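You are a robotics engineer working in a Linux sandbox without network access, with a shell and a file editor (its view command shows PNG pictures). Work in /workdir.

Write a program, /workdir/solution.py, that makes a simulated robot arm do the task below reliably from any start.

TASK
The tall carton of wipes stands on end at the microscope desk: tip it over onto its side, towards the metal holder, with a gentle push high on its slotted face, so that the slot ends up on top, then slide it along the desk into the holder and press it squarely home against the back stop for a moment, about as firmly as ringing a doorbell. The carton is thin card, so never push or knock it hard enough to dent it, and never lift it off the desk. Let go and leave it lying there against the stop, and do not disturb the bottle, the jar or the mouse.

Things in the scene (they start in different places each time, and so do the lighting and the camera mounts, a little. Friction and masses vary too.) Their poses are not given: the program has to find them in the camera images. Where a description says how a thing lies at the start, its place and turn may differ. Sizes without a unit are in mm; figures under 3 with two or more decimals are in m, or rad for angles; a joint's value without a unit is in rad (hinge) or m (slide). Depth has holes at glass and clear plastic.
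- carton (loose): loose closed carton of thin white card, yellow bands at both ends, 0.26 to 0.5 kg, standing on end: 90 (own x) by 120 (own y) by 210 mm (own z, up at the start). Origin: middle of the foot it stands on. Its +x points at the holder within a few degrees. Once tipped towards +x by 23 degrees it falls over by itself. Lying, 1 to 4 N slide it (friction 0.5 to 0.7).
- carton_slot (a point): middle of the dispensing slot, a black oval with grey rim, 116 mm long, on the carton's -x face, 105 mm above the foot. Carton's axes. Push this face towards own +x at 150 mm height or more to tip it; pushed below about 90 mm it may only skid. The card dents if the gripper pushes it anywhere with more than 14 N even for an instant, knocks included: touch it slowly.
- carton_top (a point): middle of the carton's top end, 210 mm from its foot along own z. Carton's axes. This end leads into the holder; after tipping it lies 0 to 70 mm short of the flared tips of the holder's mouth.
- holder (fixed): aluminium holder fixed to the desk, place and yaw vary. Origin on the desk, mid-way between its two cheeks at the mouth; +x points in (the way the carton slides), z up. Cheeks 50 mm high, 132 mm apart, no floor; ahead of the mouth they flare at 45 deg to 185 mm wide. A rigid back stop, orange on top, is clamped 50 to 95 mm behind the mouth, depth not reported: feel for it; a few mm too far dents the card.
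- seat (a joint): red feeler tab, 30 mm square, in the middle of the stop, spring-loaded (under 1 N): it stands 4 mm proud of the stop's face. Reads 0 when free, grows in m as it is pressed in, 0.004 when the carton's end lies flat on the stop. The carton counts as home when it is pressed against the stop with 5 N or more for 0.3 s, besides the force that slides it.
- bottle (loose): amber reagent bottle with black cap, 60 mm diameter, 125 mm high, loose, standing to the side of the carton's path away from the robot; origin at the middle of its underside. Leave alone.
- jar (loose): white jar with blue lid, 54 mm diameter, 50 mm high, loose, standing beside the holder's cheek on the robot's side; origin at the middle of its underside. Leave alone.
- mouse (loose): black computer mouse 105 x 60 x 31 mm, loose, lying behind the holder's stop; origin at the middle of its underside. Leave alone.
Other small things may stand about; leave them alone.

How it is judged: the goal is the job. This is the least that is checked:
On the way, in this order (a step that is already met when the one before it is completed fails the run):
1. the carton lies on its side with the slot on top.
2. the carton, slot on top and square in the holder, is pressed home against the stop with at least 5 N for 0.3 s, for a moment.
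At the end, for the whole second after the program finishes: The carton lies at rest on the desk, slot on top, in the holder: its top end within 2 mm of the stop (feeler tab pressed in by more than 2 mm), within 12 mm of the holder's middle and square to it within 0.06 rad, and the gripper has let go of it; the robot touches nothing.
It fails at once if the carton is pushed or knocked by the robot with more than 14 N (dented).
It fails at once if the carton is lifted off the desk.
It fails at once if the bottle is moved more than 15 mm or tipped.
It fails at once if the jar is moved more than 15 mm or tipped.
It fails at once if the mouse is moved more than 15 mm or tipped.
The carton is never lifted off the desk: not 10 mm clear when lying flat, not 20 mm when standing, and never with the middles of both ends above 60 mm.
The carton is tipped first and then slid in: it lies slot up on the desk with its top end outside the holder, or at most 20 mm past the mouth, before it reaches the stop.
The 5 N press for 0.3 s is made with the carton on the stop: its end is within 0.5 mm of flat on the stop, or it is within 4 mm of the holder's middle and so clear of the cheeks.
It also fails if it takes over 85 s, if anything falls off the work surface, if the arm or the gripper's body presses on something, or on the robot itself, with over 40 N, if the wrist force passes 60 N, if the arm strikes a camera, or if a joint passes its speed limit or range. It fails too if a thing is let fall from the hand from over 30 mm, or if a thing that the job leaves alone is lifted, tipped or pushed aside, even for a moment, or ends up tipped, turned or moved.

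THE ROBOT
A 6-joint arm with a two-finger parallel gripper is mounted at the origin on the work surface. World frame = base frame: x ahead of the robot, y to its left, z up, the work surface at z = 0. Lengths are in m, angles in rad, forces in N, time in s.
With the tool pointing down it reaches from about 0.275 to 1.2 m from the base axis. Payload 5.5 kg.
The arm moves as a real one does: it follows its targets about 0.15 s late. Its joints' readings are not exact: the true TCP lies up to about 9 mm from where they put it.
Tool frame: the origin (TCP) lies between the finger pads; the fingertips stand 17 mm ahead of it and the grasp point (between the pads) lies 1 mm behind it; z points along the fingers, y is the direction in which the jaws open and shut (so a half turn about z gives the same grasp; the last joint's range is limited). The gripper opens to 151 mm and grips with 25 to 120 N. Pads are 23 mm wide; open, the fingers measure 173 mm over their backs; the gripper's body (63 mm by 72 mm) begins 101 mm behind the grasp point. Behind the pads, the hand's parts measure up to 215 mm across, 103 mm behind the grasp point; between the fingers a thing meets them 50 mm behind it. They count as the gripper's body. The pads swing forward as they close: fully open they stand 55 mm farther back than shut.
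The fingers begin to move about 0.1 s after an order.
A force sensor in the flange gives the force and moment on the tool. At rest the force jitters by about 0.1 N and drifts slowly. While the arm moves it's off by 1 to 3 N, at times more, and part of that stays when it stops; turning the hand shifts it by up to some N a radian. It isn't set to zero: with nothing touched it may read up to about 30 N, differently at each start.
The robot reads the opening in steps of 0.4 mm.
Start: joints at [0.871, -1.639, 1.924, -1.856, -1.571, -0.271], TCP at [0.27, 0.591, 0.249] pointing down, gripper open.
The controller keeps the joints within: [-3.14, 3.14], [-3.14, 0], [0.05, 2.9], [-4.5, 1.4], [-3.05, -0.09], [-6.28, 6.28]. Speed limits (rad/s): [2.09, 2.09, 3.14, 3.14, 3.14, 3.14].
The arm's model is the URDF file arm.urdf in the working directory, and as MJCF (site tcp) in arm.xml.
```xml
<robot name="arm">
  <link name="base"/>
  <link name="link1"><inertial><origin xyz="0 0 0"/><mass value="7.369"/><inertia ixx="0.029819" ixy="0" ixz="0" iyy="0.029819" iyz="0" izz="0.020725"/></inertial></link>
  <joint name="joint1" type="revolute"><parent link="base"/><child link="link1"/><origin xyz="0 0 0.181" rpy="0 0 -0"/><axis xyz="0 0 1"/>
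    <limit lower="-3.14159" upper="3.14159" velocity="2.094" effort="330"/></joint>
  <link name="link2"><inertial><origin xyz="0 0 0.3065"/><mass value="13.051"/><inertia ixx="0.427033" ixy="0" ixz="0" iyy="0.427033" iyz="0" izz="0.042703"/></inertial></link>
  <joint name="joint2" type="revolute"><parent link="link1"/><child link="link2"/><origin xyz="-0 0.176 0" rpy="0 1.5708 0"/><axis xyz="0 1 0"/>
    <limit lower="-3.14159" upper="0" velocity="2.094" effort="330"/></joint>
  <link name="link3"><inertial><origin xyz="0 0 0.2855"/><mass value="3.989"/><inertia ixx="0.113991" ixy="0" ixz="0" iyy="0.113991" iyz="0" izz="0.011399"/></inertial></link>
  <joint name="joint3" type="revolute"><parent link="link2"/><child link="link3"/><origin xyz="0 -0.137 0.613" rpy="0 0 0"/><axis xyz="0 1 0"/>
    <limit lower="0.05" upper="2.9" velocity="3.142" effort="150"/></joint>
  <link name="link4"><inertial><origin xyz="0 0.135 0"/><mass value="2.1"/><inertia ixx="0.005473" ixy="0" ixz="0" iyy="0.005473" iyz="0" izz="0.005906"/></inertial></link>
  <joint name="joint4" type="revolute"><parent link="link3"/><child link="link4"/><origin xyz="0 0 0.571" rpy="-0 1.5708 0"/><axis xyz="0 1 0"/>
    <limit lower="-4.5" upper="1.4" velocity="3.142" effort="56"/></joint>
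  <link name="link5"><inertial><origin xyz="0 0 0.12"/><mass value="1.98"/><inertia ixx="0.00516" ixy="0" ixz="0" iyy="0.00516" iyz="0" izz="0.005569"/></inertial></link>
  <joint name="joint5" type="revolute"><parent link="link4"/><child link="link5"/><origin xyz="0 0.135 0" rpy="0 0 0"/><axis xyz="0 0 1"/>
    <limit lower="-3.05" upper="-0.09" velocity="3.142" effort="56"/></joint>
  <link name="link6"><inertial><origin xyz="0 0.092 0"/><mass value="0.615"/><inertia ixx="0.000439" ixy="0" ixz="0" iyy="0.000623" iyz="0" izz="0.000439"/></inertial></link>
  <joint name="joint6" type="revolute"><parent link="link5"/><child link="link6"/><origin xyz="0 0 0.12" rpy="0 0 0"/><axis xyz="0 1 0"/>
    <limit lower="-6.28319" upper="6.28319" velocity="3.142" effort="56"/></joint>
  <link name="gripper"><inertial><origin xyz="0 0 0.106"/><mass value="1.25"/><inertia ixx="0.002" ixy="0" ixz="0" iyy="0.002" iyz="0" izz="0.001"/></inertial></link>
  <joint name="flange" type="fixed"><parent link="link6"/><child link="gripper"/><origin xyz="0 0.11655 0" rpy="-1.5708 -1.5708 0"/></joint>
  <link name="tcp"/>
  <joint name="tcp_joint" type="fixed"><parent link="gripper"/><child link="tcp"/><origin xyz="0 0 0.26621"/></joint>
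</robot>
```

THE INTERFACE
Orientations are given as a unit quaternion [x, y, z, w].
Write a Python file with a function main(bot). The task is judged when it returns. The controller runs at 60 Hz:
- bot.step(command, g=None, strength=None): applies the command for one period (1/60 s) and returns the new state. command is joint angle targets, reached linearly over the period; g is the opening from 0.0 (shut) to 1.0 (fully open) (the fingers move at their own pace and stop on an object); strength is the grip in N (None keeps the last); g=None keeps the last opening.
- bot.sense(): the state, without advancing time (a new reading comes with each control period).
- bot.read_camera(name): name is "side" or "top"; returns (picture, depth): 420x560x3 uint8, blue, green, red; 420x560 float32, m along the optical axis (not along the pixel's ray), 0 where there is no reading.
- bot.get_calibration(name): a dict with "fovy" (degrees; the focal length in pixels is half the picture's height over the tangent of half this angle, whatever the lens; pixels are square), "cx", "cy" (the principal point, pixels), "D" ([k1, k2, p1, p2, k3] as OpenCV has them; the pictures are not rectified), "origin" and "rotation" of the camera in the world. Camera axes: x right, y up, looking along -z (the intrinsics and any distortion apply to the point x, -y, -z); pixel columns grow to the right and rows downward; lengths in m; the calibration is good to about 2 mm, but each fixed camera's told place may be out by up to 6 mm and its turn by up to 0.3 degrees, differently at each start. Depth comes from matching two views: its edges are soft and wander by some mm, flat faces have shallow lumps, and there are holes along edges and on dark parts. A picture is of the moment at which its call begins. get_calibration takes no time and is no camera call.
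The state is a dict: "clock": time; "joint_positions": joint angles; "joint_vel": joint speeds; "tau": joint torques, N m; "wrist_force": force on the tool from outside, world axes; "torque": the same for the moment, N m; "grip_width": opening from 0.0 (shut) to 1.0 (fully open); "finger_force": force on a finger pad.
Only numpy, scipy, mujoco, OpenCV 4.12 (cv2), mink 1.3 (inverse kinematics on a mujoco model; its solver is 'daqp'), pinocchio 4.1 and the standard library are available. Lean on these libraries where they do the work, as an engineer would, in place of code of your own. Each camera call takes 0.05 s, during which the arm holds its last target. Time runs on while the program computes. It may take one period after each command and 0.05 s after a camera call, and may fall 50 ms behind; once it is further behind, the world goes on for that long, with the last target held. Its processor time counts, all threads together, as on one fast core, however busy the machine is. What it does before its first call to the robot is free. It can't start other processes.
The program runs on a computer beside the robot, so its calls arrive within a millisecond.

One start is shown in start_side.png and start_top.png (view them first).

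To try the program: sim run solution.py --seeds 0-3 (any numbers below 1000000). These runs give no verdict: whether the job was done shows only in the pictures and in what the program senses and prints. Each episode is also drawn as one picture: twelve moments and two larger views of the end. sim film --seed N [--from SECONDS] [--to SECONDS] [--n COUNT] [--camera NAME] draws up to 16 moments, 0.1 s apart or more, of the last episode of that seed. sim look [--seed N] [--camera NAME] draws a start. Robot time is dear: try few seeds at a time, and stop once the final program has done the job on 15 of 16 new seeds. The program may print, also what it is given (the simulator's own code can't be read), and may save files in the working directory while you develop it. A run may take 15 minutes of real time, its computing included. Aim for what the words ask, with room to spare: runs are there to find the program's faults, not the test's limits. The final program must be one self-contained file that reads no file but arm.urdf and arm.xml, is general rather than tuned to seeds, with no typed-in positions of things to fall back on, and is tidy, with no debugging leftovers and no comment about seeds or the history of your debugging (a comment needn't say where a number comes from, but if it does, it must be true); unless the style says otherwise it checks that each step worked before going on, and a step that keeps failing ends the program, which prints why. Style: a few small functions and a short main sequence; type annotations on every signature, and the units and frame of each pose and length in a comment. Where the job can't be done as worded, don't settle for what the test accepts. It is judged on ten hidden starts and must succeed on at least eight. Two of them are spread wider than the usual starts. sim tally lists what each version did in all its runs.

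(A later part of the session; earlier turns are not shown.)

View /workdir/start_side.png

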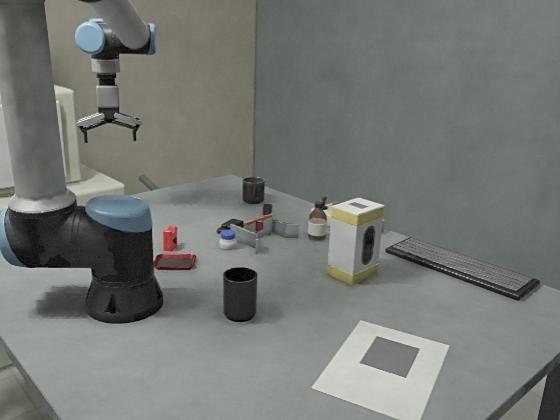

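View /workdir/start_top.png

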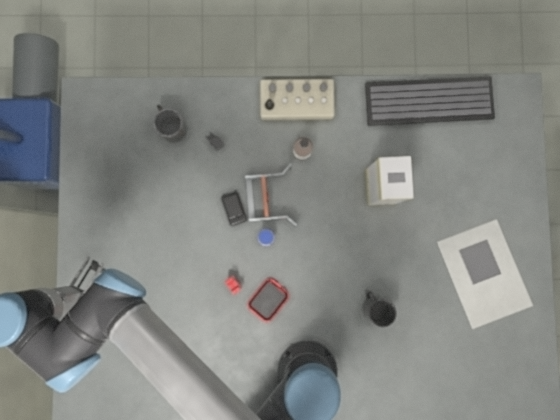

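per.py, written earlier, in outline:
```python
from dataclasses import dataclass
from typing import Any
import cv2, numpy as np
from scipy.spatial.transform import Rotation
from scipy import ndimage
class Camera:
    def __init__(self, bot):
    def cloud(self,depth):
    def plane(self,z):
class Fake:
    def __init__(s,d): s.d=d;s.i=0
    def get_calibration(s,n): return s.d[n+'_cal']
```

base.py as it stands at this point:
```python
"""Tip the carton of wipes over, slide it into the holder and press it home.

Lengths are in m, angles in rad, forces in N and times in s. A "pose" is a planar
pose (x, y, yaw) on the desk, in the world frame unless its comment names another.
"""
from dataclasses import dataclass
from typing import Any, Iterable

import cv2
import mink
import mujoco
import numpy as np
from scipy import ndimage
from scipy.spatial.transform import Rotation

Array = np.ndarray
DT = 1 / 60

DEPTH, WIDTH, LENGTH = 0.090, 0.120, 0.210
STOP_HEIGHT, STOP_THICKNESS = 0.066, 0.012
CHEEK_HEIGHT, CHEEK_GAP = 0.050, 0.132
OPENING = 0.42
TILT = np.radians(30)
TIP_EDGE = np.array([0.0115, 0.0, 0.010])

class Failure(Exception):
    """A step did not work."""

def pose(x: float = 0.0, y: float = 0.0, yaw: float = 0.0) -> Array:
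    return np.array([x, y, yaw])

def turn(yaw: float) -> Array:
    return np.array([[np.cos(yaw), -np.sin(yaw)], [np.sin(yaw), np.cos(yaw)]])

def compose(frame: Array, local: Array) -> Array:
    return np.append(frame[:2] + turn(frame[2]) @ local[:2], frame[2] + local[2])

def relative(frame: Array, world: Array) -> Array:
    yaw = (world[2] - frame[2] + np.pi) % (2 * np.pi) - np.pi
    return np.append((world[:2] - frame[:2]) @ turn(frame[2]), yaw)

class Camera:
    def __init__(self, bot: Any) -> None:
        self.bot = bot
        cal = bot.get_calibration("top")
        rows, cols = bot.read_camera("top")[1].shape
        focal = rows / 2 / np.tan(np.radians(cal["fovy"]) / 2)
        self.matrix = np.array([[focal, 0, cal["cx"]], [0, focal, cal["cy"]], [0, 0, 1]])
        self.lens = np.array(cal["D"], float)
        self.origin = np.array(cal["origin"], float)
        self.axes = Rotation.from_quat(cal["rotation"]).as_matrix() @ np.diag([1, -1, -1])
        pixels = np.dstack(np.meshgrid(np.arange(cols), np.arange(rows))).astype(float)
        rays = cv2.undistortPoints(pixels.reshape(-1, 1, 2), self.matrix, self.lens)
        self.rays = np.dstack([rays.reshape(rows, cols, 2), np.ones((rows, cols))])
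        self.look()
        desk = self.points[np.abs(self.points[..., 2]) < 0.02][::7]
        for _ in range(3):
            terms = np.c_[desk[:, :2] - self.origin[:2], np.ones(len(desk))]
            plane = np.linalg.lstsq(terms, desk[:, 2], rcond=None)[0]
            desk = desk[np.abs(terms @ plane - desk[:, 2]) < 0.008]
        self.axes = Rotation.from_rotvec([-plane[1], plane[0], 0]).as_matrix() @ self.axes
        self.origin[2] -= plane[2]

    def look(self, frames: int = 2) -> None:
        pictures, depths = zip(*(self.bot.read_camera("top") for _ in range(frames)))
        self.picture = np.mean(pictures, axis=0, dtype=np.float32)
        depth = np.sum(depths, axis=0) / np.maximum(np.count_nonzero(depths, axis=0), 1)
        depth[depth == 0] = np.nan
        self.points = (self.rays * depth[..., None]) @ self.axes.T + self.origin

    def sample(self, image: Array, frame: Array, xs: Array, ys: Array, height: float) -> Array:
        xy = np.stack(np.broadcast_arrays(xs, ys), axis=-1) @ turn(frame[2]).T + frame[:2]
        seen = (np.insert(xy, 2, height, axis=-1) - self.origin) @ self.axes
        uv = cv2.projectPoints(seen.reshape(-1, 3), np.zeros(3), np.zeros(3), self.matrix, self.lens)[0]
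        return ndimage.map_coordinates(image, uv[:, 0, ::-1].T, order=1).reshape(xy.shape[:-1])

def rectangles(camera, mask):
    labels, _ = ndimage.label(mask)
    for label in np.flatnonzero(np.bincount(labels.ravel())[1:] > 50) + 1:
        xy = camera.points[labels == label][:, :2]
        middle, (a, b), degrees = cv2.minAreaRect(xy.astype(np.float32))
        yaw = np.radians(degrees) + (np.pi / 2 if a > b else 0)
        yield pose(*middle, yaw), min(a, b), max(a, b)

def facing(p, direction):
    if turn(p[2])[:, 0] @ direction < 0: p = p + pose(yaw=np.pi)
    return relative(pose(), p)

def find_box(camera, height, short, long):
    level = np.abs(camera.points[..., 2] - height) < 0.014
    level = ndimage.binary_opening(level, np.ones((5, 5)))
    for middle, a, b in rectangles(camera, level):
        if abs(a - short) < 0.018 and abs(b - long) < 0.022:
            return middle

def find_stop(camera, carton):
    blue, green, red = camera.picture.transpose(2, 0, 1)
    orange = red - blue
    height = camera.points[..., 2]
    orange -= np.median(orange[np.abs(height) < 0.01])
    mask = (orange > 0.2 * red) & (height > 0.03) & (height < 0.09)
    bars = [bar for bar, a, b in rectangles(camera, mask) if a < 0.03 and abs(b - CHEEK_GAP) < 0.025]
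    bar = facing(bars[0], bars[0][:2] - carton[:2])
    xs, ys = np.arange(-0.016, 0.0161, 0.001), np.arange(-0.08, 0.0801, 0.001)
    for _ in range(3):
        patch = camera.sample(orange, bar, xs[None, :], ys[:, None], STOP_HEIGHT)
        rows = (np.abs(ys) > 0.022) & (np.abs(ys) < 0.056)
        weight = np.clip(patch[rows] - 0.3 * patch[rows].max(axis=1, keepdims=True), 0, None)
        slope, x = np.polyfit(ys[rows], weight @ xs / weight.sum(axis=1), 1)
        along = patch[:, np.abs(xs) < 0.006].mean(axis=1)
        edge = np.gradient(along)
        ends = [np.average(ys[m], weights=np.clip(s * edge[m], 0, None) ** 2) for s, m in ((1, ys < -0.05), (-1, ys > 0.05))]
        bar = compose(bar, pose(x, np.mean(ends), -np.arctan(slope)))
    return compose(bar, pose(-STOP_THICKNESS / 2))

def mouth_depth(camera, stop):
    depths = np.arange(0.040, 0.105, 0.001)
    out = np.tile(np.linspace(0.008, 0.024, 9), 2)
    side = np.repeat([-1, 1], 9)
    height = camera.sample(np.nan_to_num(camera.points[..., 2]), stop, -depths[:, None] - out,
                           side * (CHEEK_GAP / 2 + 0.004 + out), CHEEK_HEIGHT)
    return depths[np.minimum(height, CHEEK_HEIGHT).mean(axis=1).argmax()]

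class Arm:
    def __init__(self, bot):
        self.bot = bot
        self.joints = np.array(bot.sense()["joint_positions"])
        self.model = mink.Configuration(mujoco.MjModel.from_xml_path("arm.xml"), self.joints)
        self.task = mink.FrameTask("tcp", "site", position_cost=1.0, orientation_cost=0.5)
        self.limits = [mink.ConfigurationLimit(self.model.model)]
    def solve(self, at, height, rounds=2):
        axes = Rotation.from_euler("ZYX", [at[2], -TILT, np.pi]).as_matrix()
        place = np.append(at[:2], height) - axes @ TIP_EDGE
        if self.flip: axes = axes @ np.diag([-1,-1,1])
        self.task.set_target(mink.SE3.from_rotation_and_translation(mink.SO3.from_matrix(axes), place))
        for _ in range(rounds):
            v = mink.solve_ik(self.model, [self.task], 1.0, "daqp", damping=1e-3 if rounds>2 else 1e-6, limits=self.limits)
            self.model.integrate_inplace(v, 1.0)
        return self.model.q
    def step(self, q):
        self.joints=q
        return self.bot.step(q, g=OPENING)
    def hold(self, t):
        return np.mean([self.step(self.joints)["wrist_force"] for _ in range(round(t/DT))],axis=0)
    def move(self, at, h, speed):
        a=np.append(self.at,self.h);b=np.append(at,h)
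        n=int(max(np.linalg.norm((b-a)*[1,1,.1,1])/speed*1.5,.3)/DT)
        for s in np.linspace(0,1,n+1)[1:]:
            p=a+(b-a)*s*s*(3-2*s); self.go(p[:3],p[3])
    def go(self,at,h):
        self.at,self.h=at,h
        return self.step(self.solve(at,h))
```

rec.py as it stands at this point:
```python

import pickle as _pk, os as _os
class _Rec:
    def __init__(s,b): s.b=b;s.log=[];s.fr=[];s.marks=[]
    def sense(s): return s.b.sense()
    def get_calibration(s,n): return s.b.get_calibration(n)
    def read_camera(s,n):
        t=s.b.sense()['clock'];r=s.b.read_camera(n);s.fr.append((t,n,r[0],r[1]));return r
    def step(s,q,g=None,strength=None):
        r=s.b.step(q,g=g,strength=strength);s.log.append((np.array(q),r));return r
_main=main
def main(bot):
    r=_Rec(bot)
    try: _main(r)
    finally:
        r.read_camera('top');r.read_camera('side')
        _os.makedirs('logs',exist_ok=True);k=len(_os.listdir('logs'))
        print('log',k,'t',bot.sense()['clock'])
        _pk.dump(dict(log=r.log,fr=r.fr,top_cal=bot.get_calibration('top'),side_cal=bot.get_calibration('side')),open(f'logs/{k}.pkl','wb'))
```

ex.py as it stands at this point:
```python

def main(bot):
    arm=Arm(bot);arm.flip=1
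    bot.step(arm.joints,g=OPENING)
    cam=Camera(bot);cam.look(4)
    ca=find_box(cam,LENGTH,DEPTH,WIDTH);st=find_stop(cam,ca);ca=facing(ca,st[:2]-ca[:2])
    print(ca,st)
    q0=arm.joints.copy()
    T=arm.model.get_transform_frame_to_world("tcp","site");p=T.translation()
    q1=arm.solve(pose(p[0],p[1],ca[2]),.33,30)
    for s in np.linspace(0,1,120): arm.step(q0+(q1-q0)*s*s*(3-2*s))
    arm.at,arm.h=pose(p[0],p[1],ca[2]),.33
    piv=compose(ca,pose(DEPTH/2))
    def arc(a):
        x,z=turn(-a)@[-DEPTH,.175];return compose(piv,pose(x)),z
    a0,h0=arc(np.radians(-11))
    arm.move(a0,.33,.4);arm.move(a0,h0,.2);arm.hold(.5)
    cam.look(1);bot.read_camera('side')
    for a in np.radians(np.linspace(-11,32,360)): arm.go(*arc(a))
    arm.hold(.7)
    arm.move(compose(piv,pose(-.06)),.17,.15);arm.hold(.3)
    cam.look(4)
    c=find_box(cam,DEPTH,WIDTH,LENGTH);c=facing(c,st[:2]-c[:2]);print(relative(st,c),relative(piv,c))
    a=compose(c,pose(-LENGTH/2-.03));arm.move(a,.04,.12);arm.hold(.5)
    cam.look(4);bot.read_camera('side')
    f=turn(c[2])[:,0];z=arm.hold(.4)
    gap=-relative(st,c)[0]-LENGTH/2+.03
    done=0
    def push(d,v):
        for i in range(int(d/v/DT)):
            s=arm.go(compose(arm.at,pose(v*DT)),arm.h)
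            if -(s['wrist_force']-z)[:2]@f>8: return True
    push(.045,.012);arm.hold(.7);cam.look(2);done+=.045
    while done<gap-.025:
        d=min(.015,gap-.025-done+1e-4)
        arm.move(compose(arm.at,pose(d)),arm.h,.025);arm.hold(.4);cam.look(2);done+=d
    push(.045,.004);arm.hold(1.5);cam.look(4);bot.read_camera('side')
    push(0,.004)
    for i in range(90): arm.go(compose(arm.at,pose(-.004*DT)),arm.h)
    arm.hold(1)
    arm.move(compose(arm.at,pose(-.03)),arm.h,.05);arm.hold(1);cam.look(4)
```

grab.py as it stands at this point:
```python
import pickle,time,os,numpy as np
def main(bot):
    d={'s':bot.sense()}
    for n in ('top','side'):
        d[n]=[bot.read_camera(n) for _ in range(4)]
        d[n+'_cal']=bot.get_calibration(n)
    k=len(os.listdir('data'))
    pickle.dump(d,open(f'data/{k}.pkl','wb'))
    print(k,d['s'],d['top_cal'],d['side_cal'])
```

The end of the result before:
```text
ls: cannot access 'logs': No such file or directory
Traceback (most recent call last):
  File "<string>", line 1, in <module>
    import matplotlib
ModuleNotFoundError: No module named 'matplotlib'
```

```bash
cd /workdir; sed -i 's/c=facing(c,st\[:2\]-c\[:2\])/c=facing(c+pose(yaw=np.pi\/2),st[:2]-c[:2])/' ex.py
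python3 - <<'E'
s=open('base.py').read()
s=s.replace("""        return self.step(self.solve(at,h))""","""        s=self.step(self.solve(at,h))
        if np.linalg.norm(s['wrist_force']-self.f0)>16: raise Failure('force')
        return s""").replace("self.bot = bot\n        self.joints","self.bot = bot; self.f0=bot.sense()['wrist_force']\n        self.joints")
open('base.py','w').write(s)
E
cat base.py ex.py rec.py > dev.py; sim run dev.py --seeds 0
cat > pl.py <<'E'
import pickle,sys,cv2,numpy as np,mujoco
m=mujoco.MjModel.from_xml_path('arm.xml');dd=mujoco.MjData(m)
def fk(q):
    dd.qpos[:]=q;mujoco.mj_kinematics(m,dd);return dd.site_xpos[0].copy(),dd.site_xmat[0].reshape(3,3).copy()
def load(k):
    d=pickle.load(open(f'logs/{k}.pkl','rb'));L=d['log']
    t=np.array([s['clock'] for q,s in L]);F=np.array([s['wrist_force'] for q,s in L]);M=np.array([s['torque'] for q,s in L])
    pc=np.array([fk(q)[0] for q,s in L]);pm=np.array([fk(s['joint_positions'])[0] for q,s in L])
    Rm=fk(L[-1][0])[1];f=Rm[:,2]*[1,1,0];f/=np.linalg.norm(f);B=np.array([f,[-f[1],f[0],0],[0,0,1]])
    return d,t,F@B.T,M@B.T,pc@B.T,pm@B.T
def panel(t,Y,name,W=1600,H=300):
    im=np.full((H,W,3),255,np.uint8);lo,hi=Y.min(),Y.max()+1e-9
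    X=lambda a:(50+(a-t[0])/(t[-1]-t[0])*(W-60));V=lambda a:H-20-(a-lo)/(hi-lo)*(H-30)
    st=10**np.floor(np.log10((hi-lo)/1.5));st*=2 if (hi-lo)/st>14 else 1
    for v in np.arange(np.ceil(lo/st)*st,hi,st):
        cv2.line(im,(50,int(V(v))),(W,int(V(v))),(220,)*3);cv2.putText(im,f'{v:.3g}',(0,int(V(v))+4),0,.4,(0,0,0))
    for v in np.arange(np.ceil(t[0]),t[-1],1):
        cv2.line(im,(int(X(v)),0),(int(X(v)),H-20),(230,)*3);cv2.putText(im,f'{v:.0f}',(int(X(v))-6,H-5),0,.4,(0,0,0))
    for y,c in zip(Y.T,[(0,0,255),(0,160,0),(255,0,0)]): cv2.polylines(im,[np.c_[X(t),V(y)].astype(np.int32)],False,c)
    cv2.putText(im,name,(60,15),0,.5,(0,0,0));return im
if __name__=='__main__':
    d,t,F,M,pc,pm=load(sys.argv[1]);s=t>float(sys.argv[2]);i=s.argmax()
    cv2.imwrite('t.png',np.vstack([panel(t[s],F[s]-F[i:i+10].mean(0),'F',H=500),panel(t[s],M[s]-M[i],'M'),panel(t[s],np.c_[pc[s,0],pm[s,0]]*1000,'x'),panel(t[s],(pc-pm)[s]*1000,'err')]))
E
python3 pl.py 0 7.5
```

View /workdir/t.png

```text
seed 0: stopped at 4.23 s: the program stopped with an error, or used up its computing time (4.23 s)
  peaks (forces smoothed over 0.04 s; joint_speed as a share of its limit): {'wrist_N': 3.6, 'joint_speed': 0.65}
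  printed:
    Traceback (most recent call last):
      File "/workdir/dev.py", line 209, in main
        try: _main(r)
             ~~~~~^^^
      File "/workdir/dev.py", line 171, in main
        arm.move(a0,.33,.4);arm.move(a0,h0,.2);arm.hold(.5)
        ~~~~~~~~^^^^^^^^^^^
      File "/workdir/dev.py", line 149, in move
        p=a+(b-a)*s*s*(3-2*s); self.go(p[:3],p[3])
                               ~~~~~~~^^^^^^^^^^^^
      File "/workdir/dev.py", line 153, in go
        if np.linalg.norm(s['wrist_force']-self.f0)>16: raise Failure('force')
                                                        ^^^^^^^^^^^^^^^^^^^^^^
    program.Failure: force
    [ 0.55164057 -0.13781247  1.37939228] [0.62662702 0.24757965 1.37379648]
    log 0 t 4.2333
seed 0 drawn, picture: /workdir/pics/film_10_0.png
1 run
Traceback (most recent call last):
  File "/workdir/pl.py", line 23, in <module>
    cv2.imwrite('t.png',np.vstack([panel(t[s],F[s]-F[i:i+10].mean(0),'F',H=500),panel(t[s],M[s]-M[i],'M'),panel(t[s],np.c_[pc[s,0],pm[s,0]]*1000,'x'),panel(t[s],(pc-pm)[s]*1000,'err')]))
                                   ~~~~~^^^^^^^^^^^^^^^^^^^^^^^^^^^^^^^^^^^^^^^
  File "/workdir/pl.py", line 12, in panel
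    im=np.full((H,W,3),255,np.uint8);lo,hi=Y.min(),Y.max()+1e-9
                                           ~~~~~^^
ValueError: zero-size array to reduction operation minimum which has no identity
```

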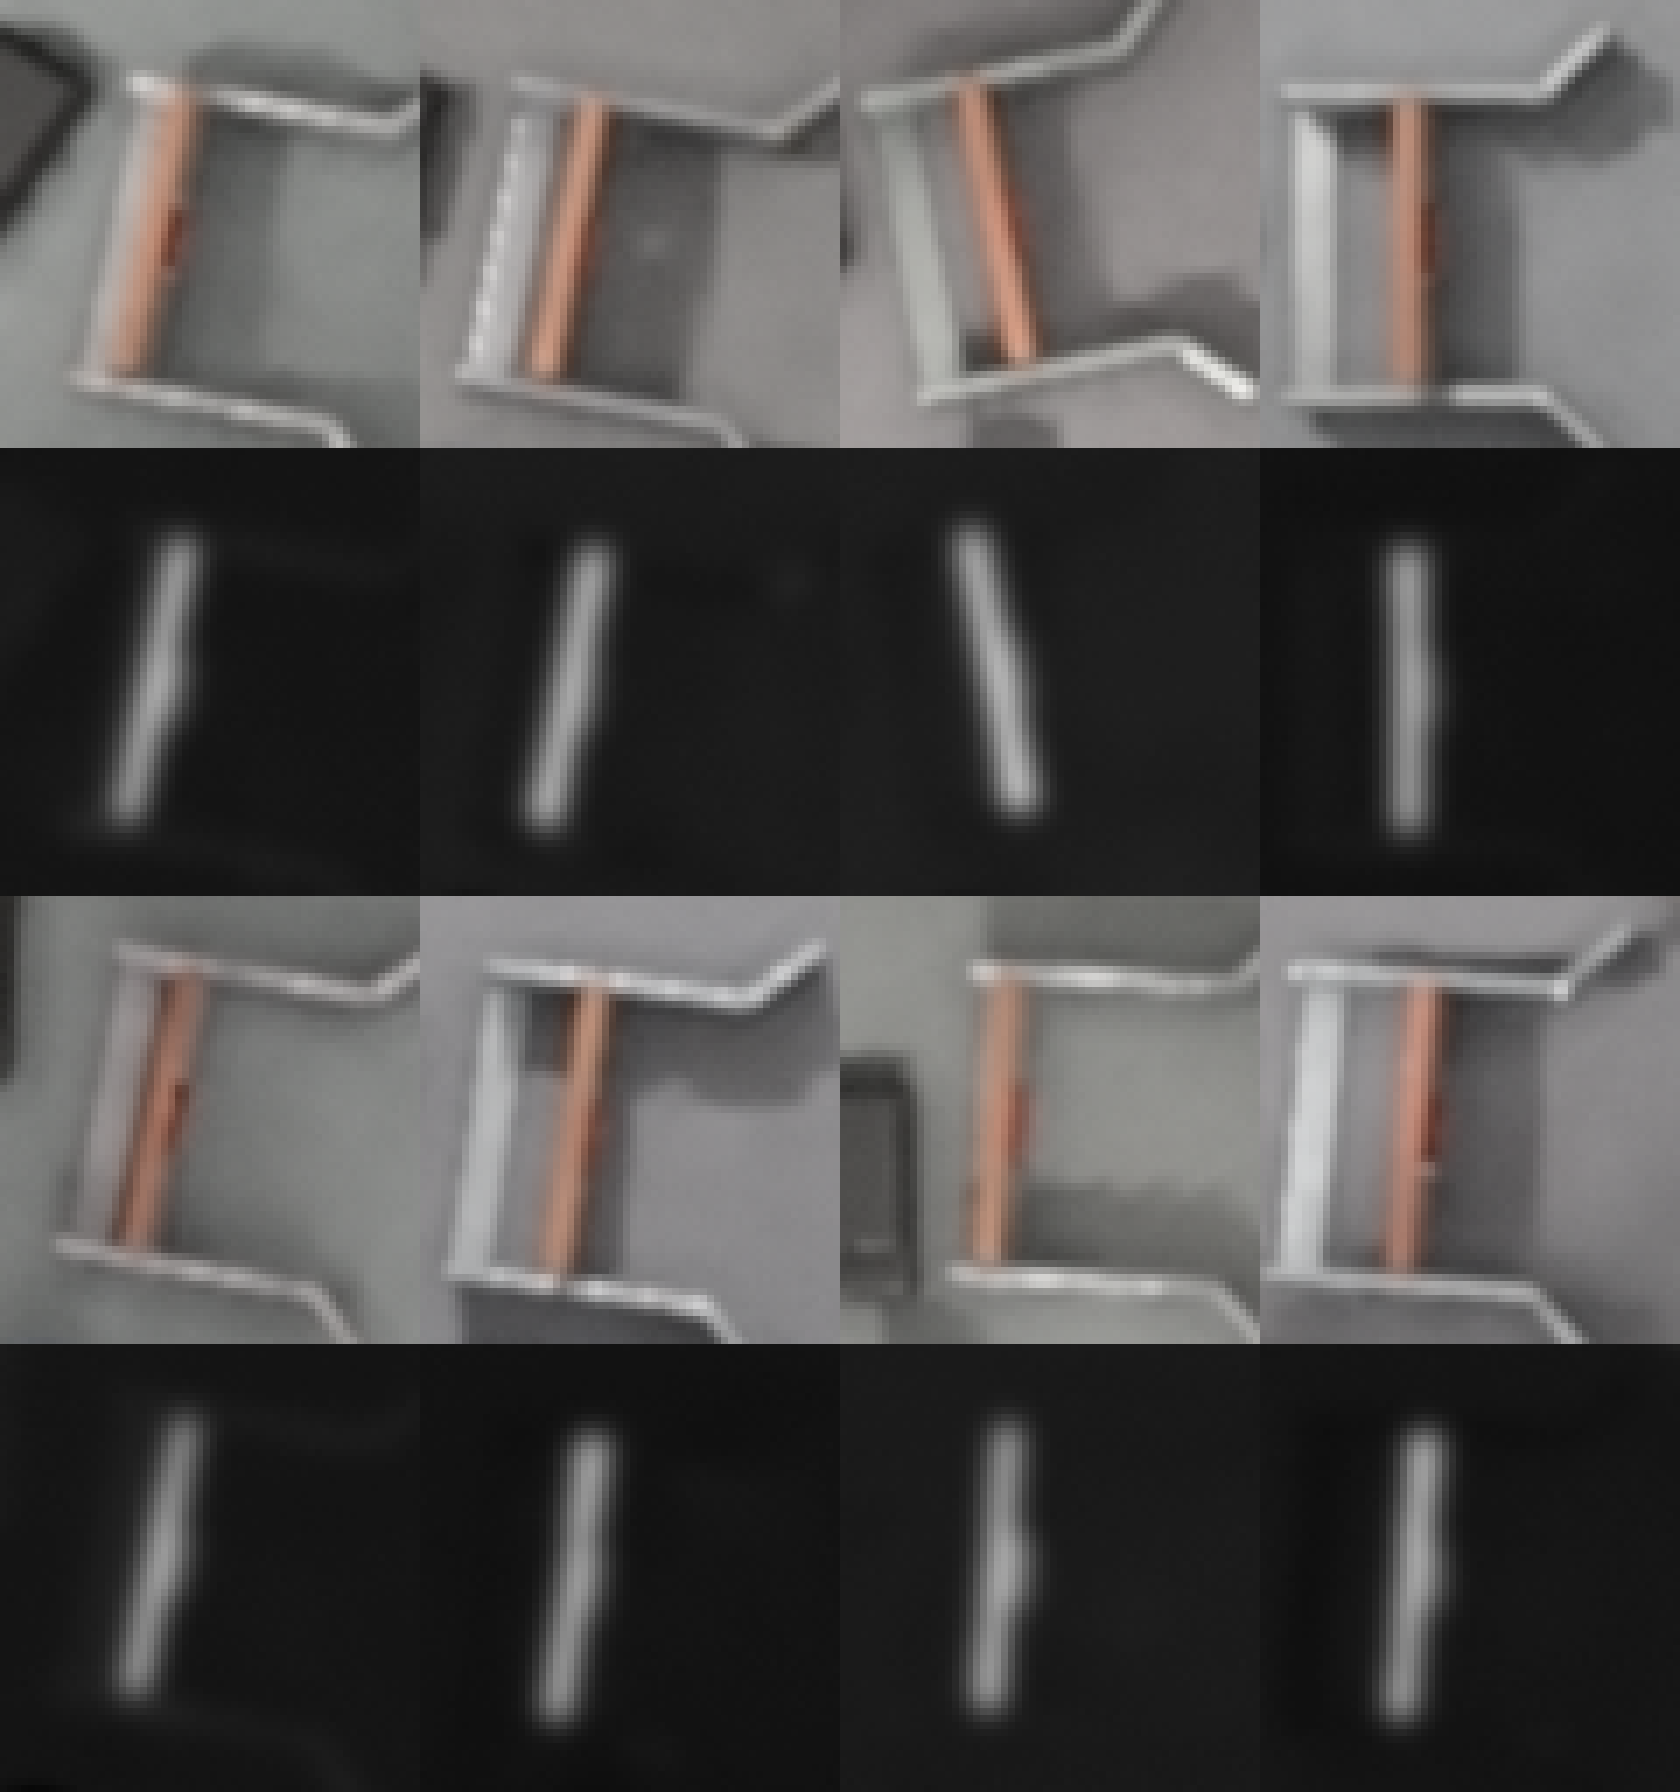

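```bash
cd /workdir; sed -i "s/self.f0=bot.sense()\['wrist_force'\]/self.f0=None/; s/if np.linalg.norm(s\['wrist_force'\]/if self.f0 is not None and np.linalg.norm(s['wrist_force']/" base.py
sed -i 's/arm.move(a0,.33,.4);/arm.move(a0,.33,.4);arm.hold(.4);arm.f0=arm.hold(.2);/' ex.py
cat base.py ex.py rec.py > dev.py; sim run dev.py --seeds 0 && python3 pl.py 1 8.0
```

View /workdir/t.png

```text
seed 0: stopped at 26.82 s: the program stopped with an error, or used up its computing time (26.82 s)
  peaks (forces smoothed over 0.04 s; joint_speed as a share of its limit): {'wrist_N': 25.49, 'joint_speed': 0.65}
  printed:
    Traceback (most recent call last):
      File "/workdir/dev.py", line 209, in main
        try: _main(r)
             ~~~~~^^^
      File "/workdir/dev.py", line 190, in main
        arm.move(compose(arm.at,pose(d)),arm.h,.025);arm.hold(.4);cam.look(2);done+=d
        ~~~~~~~~^^^^^^^^^^^^^^^^^^^^^^^^^^^^^^^^^^^^
      File "/workdir/dev.py", line 149, in move
        p=a+(b-a)*s*s*(3-2*s); self.go(p[:3],p[3])
                               ~~~~~~~^^^^^^^^^^^^
      File "/workdir/dev.py", line 153, in go
        if self.f0 is not None and np.linalg.norm(s['wrist_force']-self.f0)>16: raise Failure('force')
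                                                                                ^^^^^^^^^^^^^^^^^^^^^^
    program.Failure: force
    [ 0.55164057 -0.13781247  1.37939228] [0.62662702 0.24757965 1.37379648]
    [-0.24218272 -0.00258529  0.02820351] [ 0.10542596 -0.00153108  0.02260771]
    log 1 t 26.8167
seed 0 drawn, picture: /workdir/pics/film_11_0.png
1 run
```

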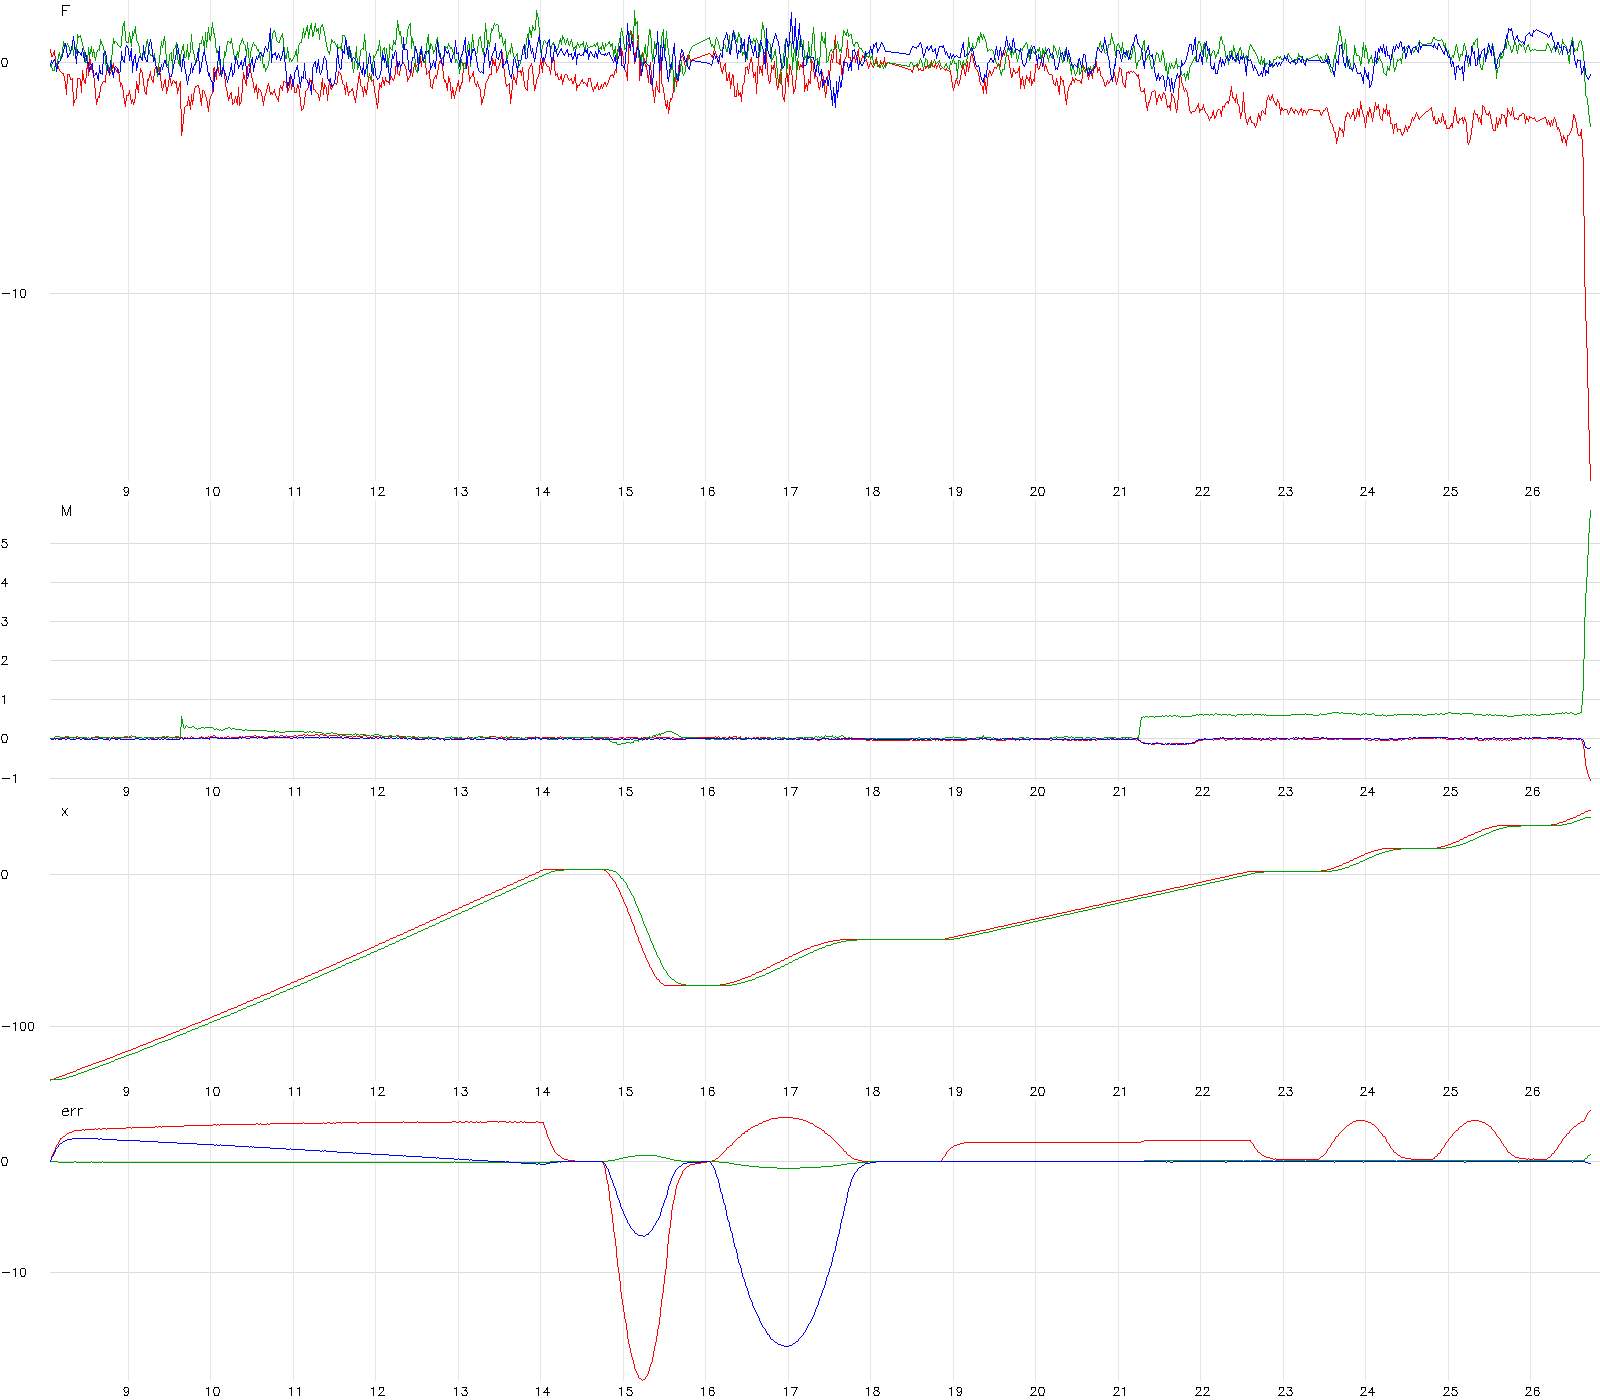

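```bash
cd /workdir; cat > t3.py <<'E'
from pl import *
d,t,F,M,pc,pm=load(1)
np.set_printoptions(precision=3,suppress=True,linewidth=150)
i=np.searchsorted(t,18.5);F0=F[i-20:i+10].mean(0);M0=M[i-20:i+10].mean(0)
for j in range(len(t)-14,len(t)): print(t[j].round(2),F[j]-F0,M[j]-M0,pc[j]*1e3,pm[j]*1e3)
s=(t>22.2)&(t<26.4);print((F[s]-F0).mean(0),(M[s]-M0).mean(0),M[s].std(0))
print([(round(f[0],2),f[1]) for f in d['fr']])
T=[f for f in d['fr'] if f[1]=='top']
ims=[cv2.resize(T[k][2][120:260,190:410],None,fx=4,fy=4,interpolation=cv2.INTER_CUBIC) for k in (8,12,16,-1)]
S=[f for f in d['fr'] if f[1]=='side']
ims+=[cv2.resize(S[k][2][150:290,200:420],None,fx=4,fy=4,interpolation=cv2.INTER_CUBIC) for k in (0,-1)]
cv2.imwrite('t.png',np.vstack([np.hstack(ims[:2]),np.hstack(ims[2:4]),np.hstack(ims[4:])]))
E
python3 t3.py
```

View /workdir/t.png

```text
26.5 [-2.625  1.11   0.337] [0.048 0.638 0.024] [  37.009 -571.884   42.91 ] [  34.059 -571.991   42.959]
26.52 [-2.146  0.783 -0.077] [0.014 0.628 0.005] [  37.412 -571.884   42.91 ] [  34.386 -571.97    42.926]
26.53 [-2.182  0.471 -0.387] [0.033 0.622 0.023] [  37.821 -571.884   42.91 ] [  34.665 -571.984   42.946]
26.55 [-2.509  0.576 -0.78 ] [0.018 0.621 0.016] [  38.236 -571.884   42.91 ] [  34.986 -571.981   42.935]
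26.57 [-2.892  0.526 -0.42 ] [0.031 0.643 0.004] [  38.655 -571.884   42.91 ] [  35.314 -571.999   42.951]
26.58 [-3.046  0.824 -0.479] [0.032 0.632 0.016] [  39.077 -571.884   42.91 ] [  35.627 -571.998   42.949]
26.6 [-3.028  0.977 -0.484] [0.036 0.657 0.019] [  39.501 -571.884   42.91 ] [  36.015 -571.997   42.951]
26.62 [-2.773  0.901 -1.07 ] [0.024 0.658 0.002] [  39.925 -571.884   42.91 ] [  36.378 -571.989   42.938]
26.63 [-4.323  0.405 -0.918] [-0.126  1.389 -0.045] [  40.349 -571.884   42.91 ] [  36.756 -571.984   42.942]
26.65 [-8.648 -0.238 -0.526] [-0.291  2.664 -0.101] [  40.771 -571.884   42.91 ] [  37.051 -572.007   42.936]
26.67 [-10.454  -1.366  -1.031] [-0.613  3.528 -0.219] [  41.19  -571.884   42.91 ] [  37.237 -572.126   42.967]
26.68 [-12.822  -1.601  -1.245] [-0.794  4.328 -0.246] [  41.605 -571.884   42.91 ] [  37.426 -572.273   43.021]
26.7 [-15.04   -2.055  -1.289] [-0.909  5.068 -0.229] [  42.015 -571.884   42.91 ] [  37.607 -572.414   43.06 ]
26.72 [-17.929  -2.746  -1.106] [-1.017  5.848 -0.221] [  42.417 -571.884   42.91 ] [  37.797 -572.529   43.093]
[-2.229  0.377 -0.293] [0.024 0.612 0.021] [0.015 0.021 0.012]
[(0.02, 'top'), (0.07, 'top'), (0.12, 'top'), (0.17, 'top'), (0.22, 'top'), (0.27, 'top'), (0.32, 'top'), (7.93, 'top'), (7.98, 'side'), (15.83, 'top'), (15.88, 'top'), (15.93, 'top'), (15.98, 'top'), (18.2, 'top'), (18.25, 'top'), (18.3, 'top'), (18.35, 'top'), (18.4, 'side'), (23.3, 'top'), (23.35, 'top'), (24.68, 'top'), (24.73, 'top'), (26.07, 'top'), (26.12, 'top'), (26.72, 'top'), (26.77, 'side')]
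```

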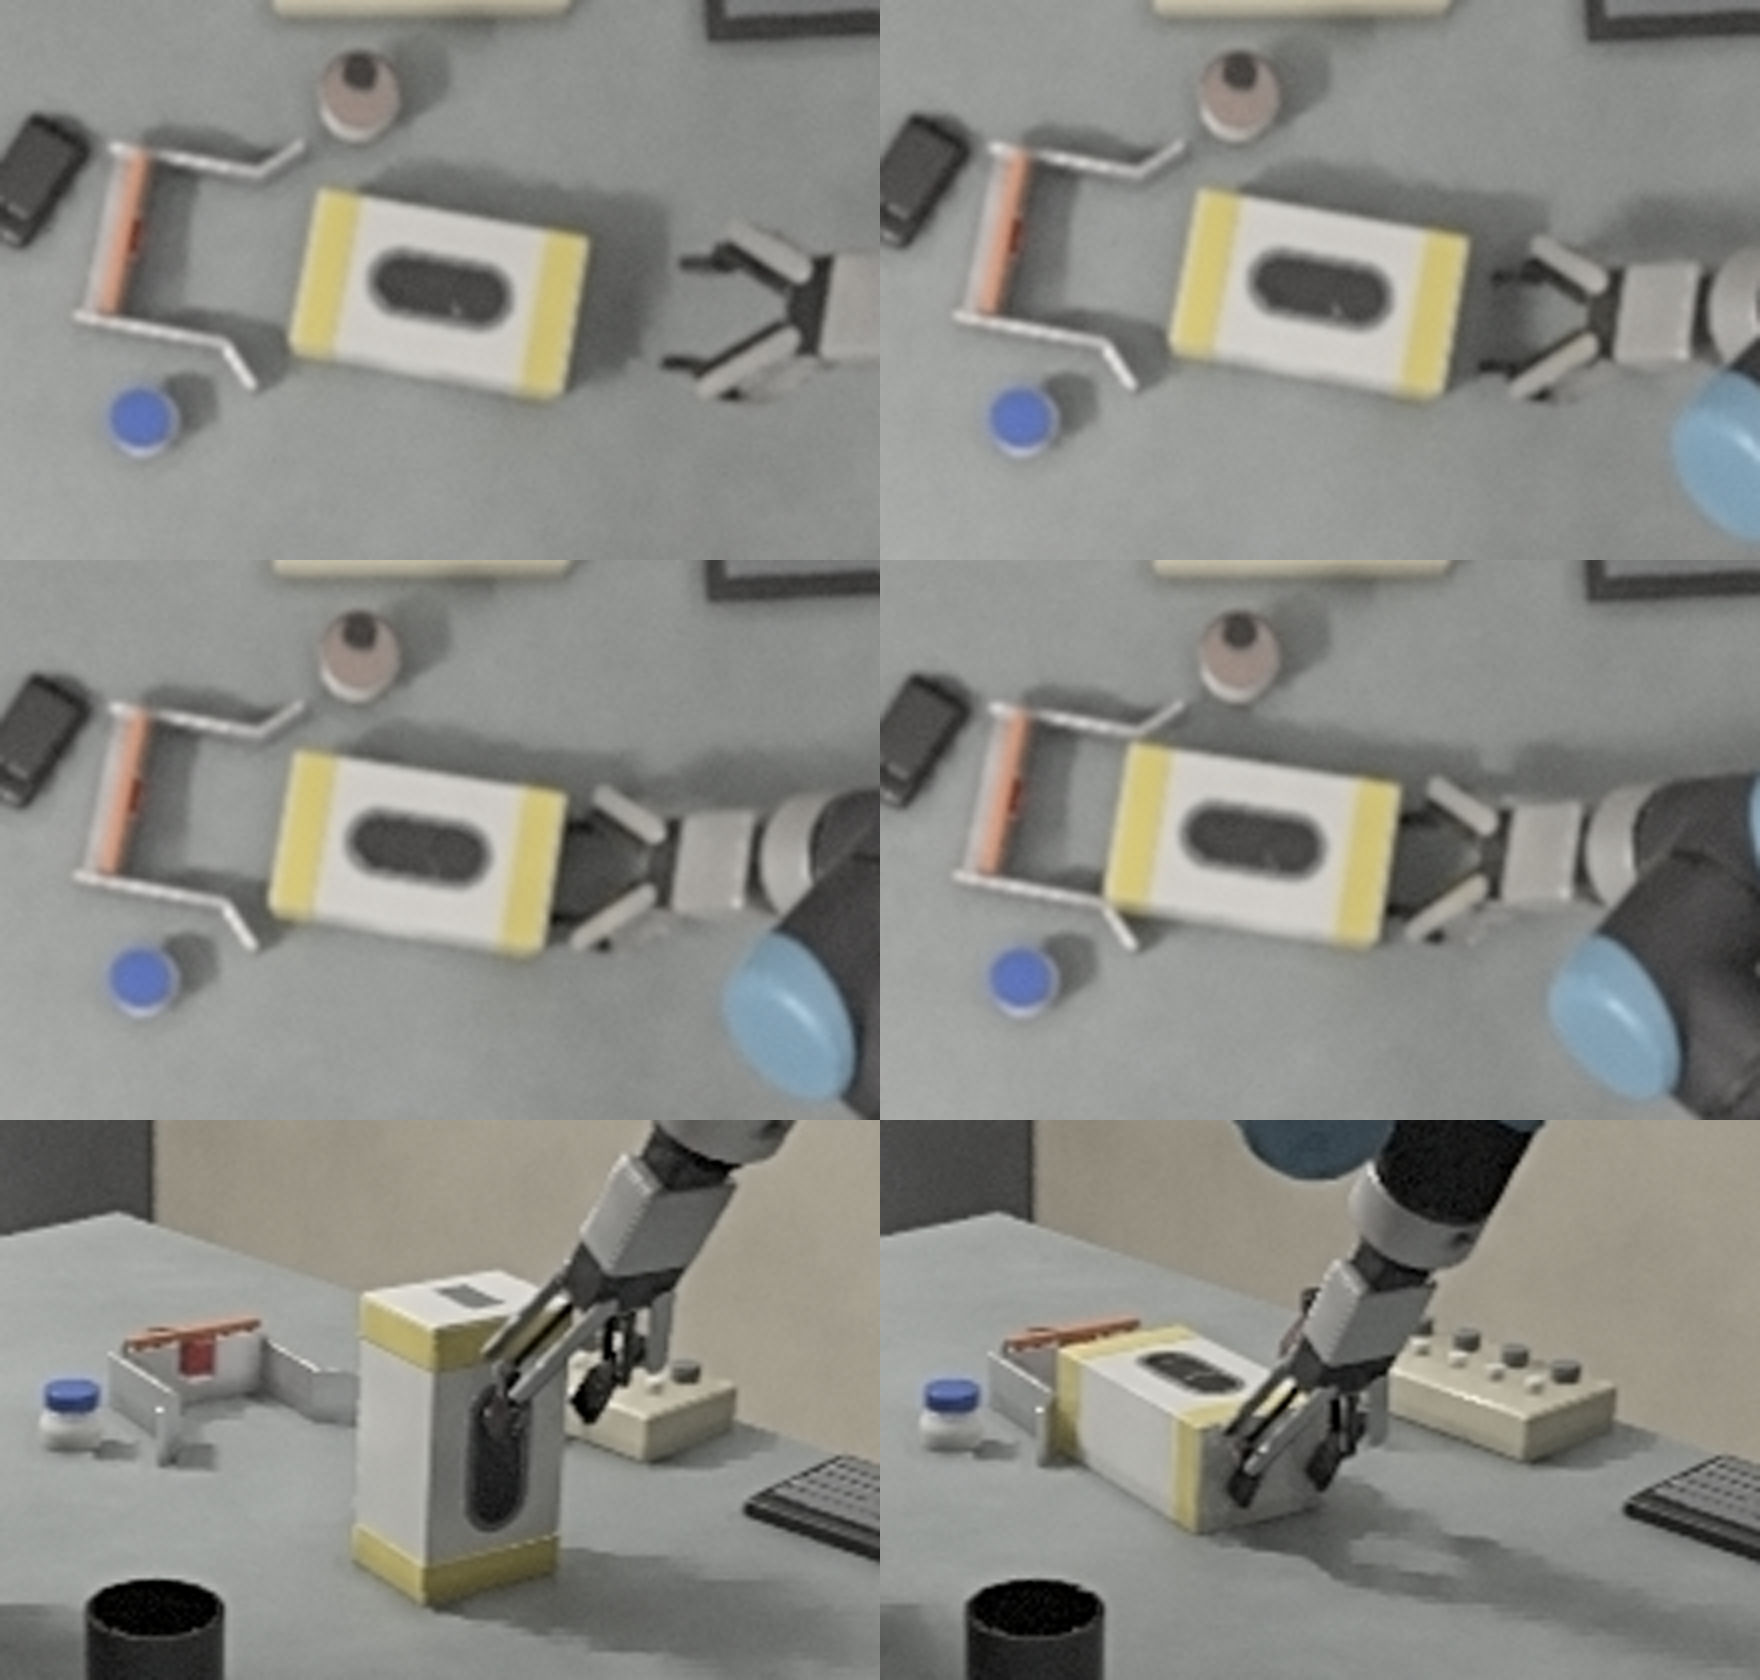

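```bash
cd /workdir; cat > t4.py <<'E'
from base import *
from per import Fake
import pickle,time
np.set_printoptions(precision=2,suppress=True,linewidth=170)
def span(half): return np.linspace(-half,half,round(2*half/0.001)+1)
def stripe(patch, coords):
    slope=np.gradient(patch,axis=1)*-np.sign(coords)
    edges=[]
    for half in (coords<0,coords>0):
        w=np.clip(slope[:,half]-0.5*slope[:,half].max(axis=1,keepdims=True),1e-9,None)
        edges.append(w@coords[half]/w.sum(axis=1))
    return np.mean(edges,axis=0)
def refine(cam,p,h,imx,hx,rows,imy,hy,cols):
    rows=np.r_[-rows,rows]
    for _ in range(3):
        xs,ys=span(hx),span(hy)
        mx=stripe(cam.sample(imx,p,xs,rows[:,None],h),xs)
        my=stripe(cam.sample(imy,p,cols[:,None],ys,h),ys)
        sl,x=np.polyfit(rows,mx,1)
        p=compose(p,pose(x,np.median(my),-sl))
    return p
def stop2(c,st):
    o=c.picture[...,2]-c.picture[...,0]
    return compose(refine(c,compose(st,pose(.006)),STOP_HEIGHT,o,.016,np.linspace(.022,.056,18),o,.08,span(.003)),pose(-.006))
def stand(c,p):
    b=c.picture[...,0];return refine(c,p,LENGTH,b,.056,np.linspace(.001,.05,25),b,.07,span(.03))
def lie(c,p):
    b=c.picture[...,0];return refine(c,p,DEPTH,b-c.picture[...,2],.095,np.linspace(.001,.052,26),-b,.045,span(.02))
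u=lambda p:p*[1e3,1e3,57.3]
if __name__=='__main__':
  for k in range(8):
    d=pickle.load(open(f'data/{k}.pkl','rb'));b=Fake(d);c=Camera(b);c.look(4)
    ca=find_box(c,LENGTH,DEPTH,WIDTH);st=find_stop(c,ca);ca=facing(ca,st[:2]-ca[:2])
    s2=stop2(c,st);c2=stand(c,ca);r=relative(s2,c2)
    a=[]
    for i in range(4): c.look(1);a.append(np.r_[u(stop2(c,st)),u(stand(c,ca))])
    print(k,u(relative(st,s2)),u(relative(ca,c2)),u(r),'front',round((r[1]+.255*r[2])*1e3,1),round((-r[0]-.255-mouth_depth(c,s2))*1e3),np.std(a,0))
  d=pickle.load(open('logs/1.pkl','rb'));T=[f[2:] for f in d['fr'] if f[1]=='top']
  class B:
    i=-1
    def get_calibration(s,n): return d['top_cal']
    def read_camera(s,n): s.i+=1;return T[s.i]
  c=Camera(B());c.look(4);ca=find_box(c,LENGTH,DEPTH,WIDTH);st=stop2(c,find_stop(c,ca));c.look(1)
  for i in range(len(T)-8):
    c.look(1);t0=time.time();p=find_box(c,DEPTH,WIDTH,LENGTH);p=facing(p+pose(yaw=np.pi/2),st[:2]-p[:2])
    print(u(relative(st,p)),u(relative(st,lie(c,p))),time.time()-t0)
E
python3 t4.py
```

```text
0 [-0.18 -0.2   0.02] [0.63 2.93 0.5 ] [-392.26    0.76    0.59] front 3.4 50 [0.11 0.05 0.03 0.04 0.01 0.03]
1 [0.03 0.01 0.02] [-1.51  1.43  1.42] [-390.33   -4.04   -0.25] front -5.1 54 [0.05 0.01 0.04 0.07 0.02 0.1 ]
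2 [-0.06 -0.11 -0.  ] [ 0.95 -1.34 -0.98] [-386.81    1.26    0.85] front 5.0 64 [0.11 0.03 0.03 0.03 0.01 0.04]
3 [-0.05 -0.02 -0.03] [ 1.06 -0.67  1.21] [-379.69    1.12    1.62] front 8.3 71 [0.09 0.02 0.04 0.04 0.03 0.07]
4 [-0.3  -0.17 -0.02] [-0.23  2.74  0.29] [-403.58    7.49    1.82] front 15.6 68 [0.1  0.02 0.03 0.03 0.01 0.04]
5 [ 0.03  0.19 -0.04] [ 0.37 -1.14 -2.07] [-371.91   -3.58    1.38] front 2.6 52 [0.08 0.02 0.04 0.03 0.01 0.02]
6 [-0.04 -0.05 -0.  ] [ 0.69  6.3  -2.43] [-411.41    6.66    0.74] front 9.9 58 [0.13 0.01 0.04 0.06 0.01 0.05]
7 [-0.01  0.04 -0.  ] [-1.02  0.62  0.09] [-378.21   -1.69   -2.35] front -12.2 64 [0.04 0.01 0.01 0.03 0.02 0.06]
[-242.5    -1.66    2.04] [-242.05    1.26    0.17] 0.03667044639587402
[-242.67   -0.22    0.87] [-242.02    1.22    0.23] 0.03784775733947754
[-242.75   -2.21    1.75] [-242.05    1.2     0.2 ] 0.036211490631103516
[-241.44   -1.08    1.33] [-242.04    1.32    0.16] 0.03705930709838867
[-242.71   -0.61    1.65] [-242.05    1.38    0.19] 0.03511214256286621
[-242.03   -0.23    0.41] [-242.06    1.22    0.14] 0.03577446937561035
[-241.26   -0.77    2.1 ] [-242.03    1.36    0.23] 0.03258037567138672
[-241.92   -1.19    1.75] [-242.05    1.21    0.19] 0.037738800048828125
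[-225.67    0.98    3.02] [-225.52    3.82    1.45] 0.03451967239379883
[-226.56    1.44    2.76] [-225.51    3.81    1.47] 0.037035226821899414
[-211.87    2.26    2.42] [-210.6     4.22    1.47] 0.034941911697387695
[-211.89    3.41    1.99] [-210.6     4.12    1.43] 0.03767800331115723
[-197.27    3.02    2.09] [-195.74    4.6     1.44] 0.03642916679382324
[-196.73    1.28    2.07] [-195.75    4.51    1.41] 0.03645682334899902
[-192.77    2.43    3.26] [-190.63    4.12    1.74] 0.037598371505737305
```

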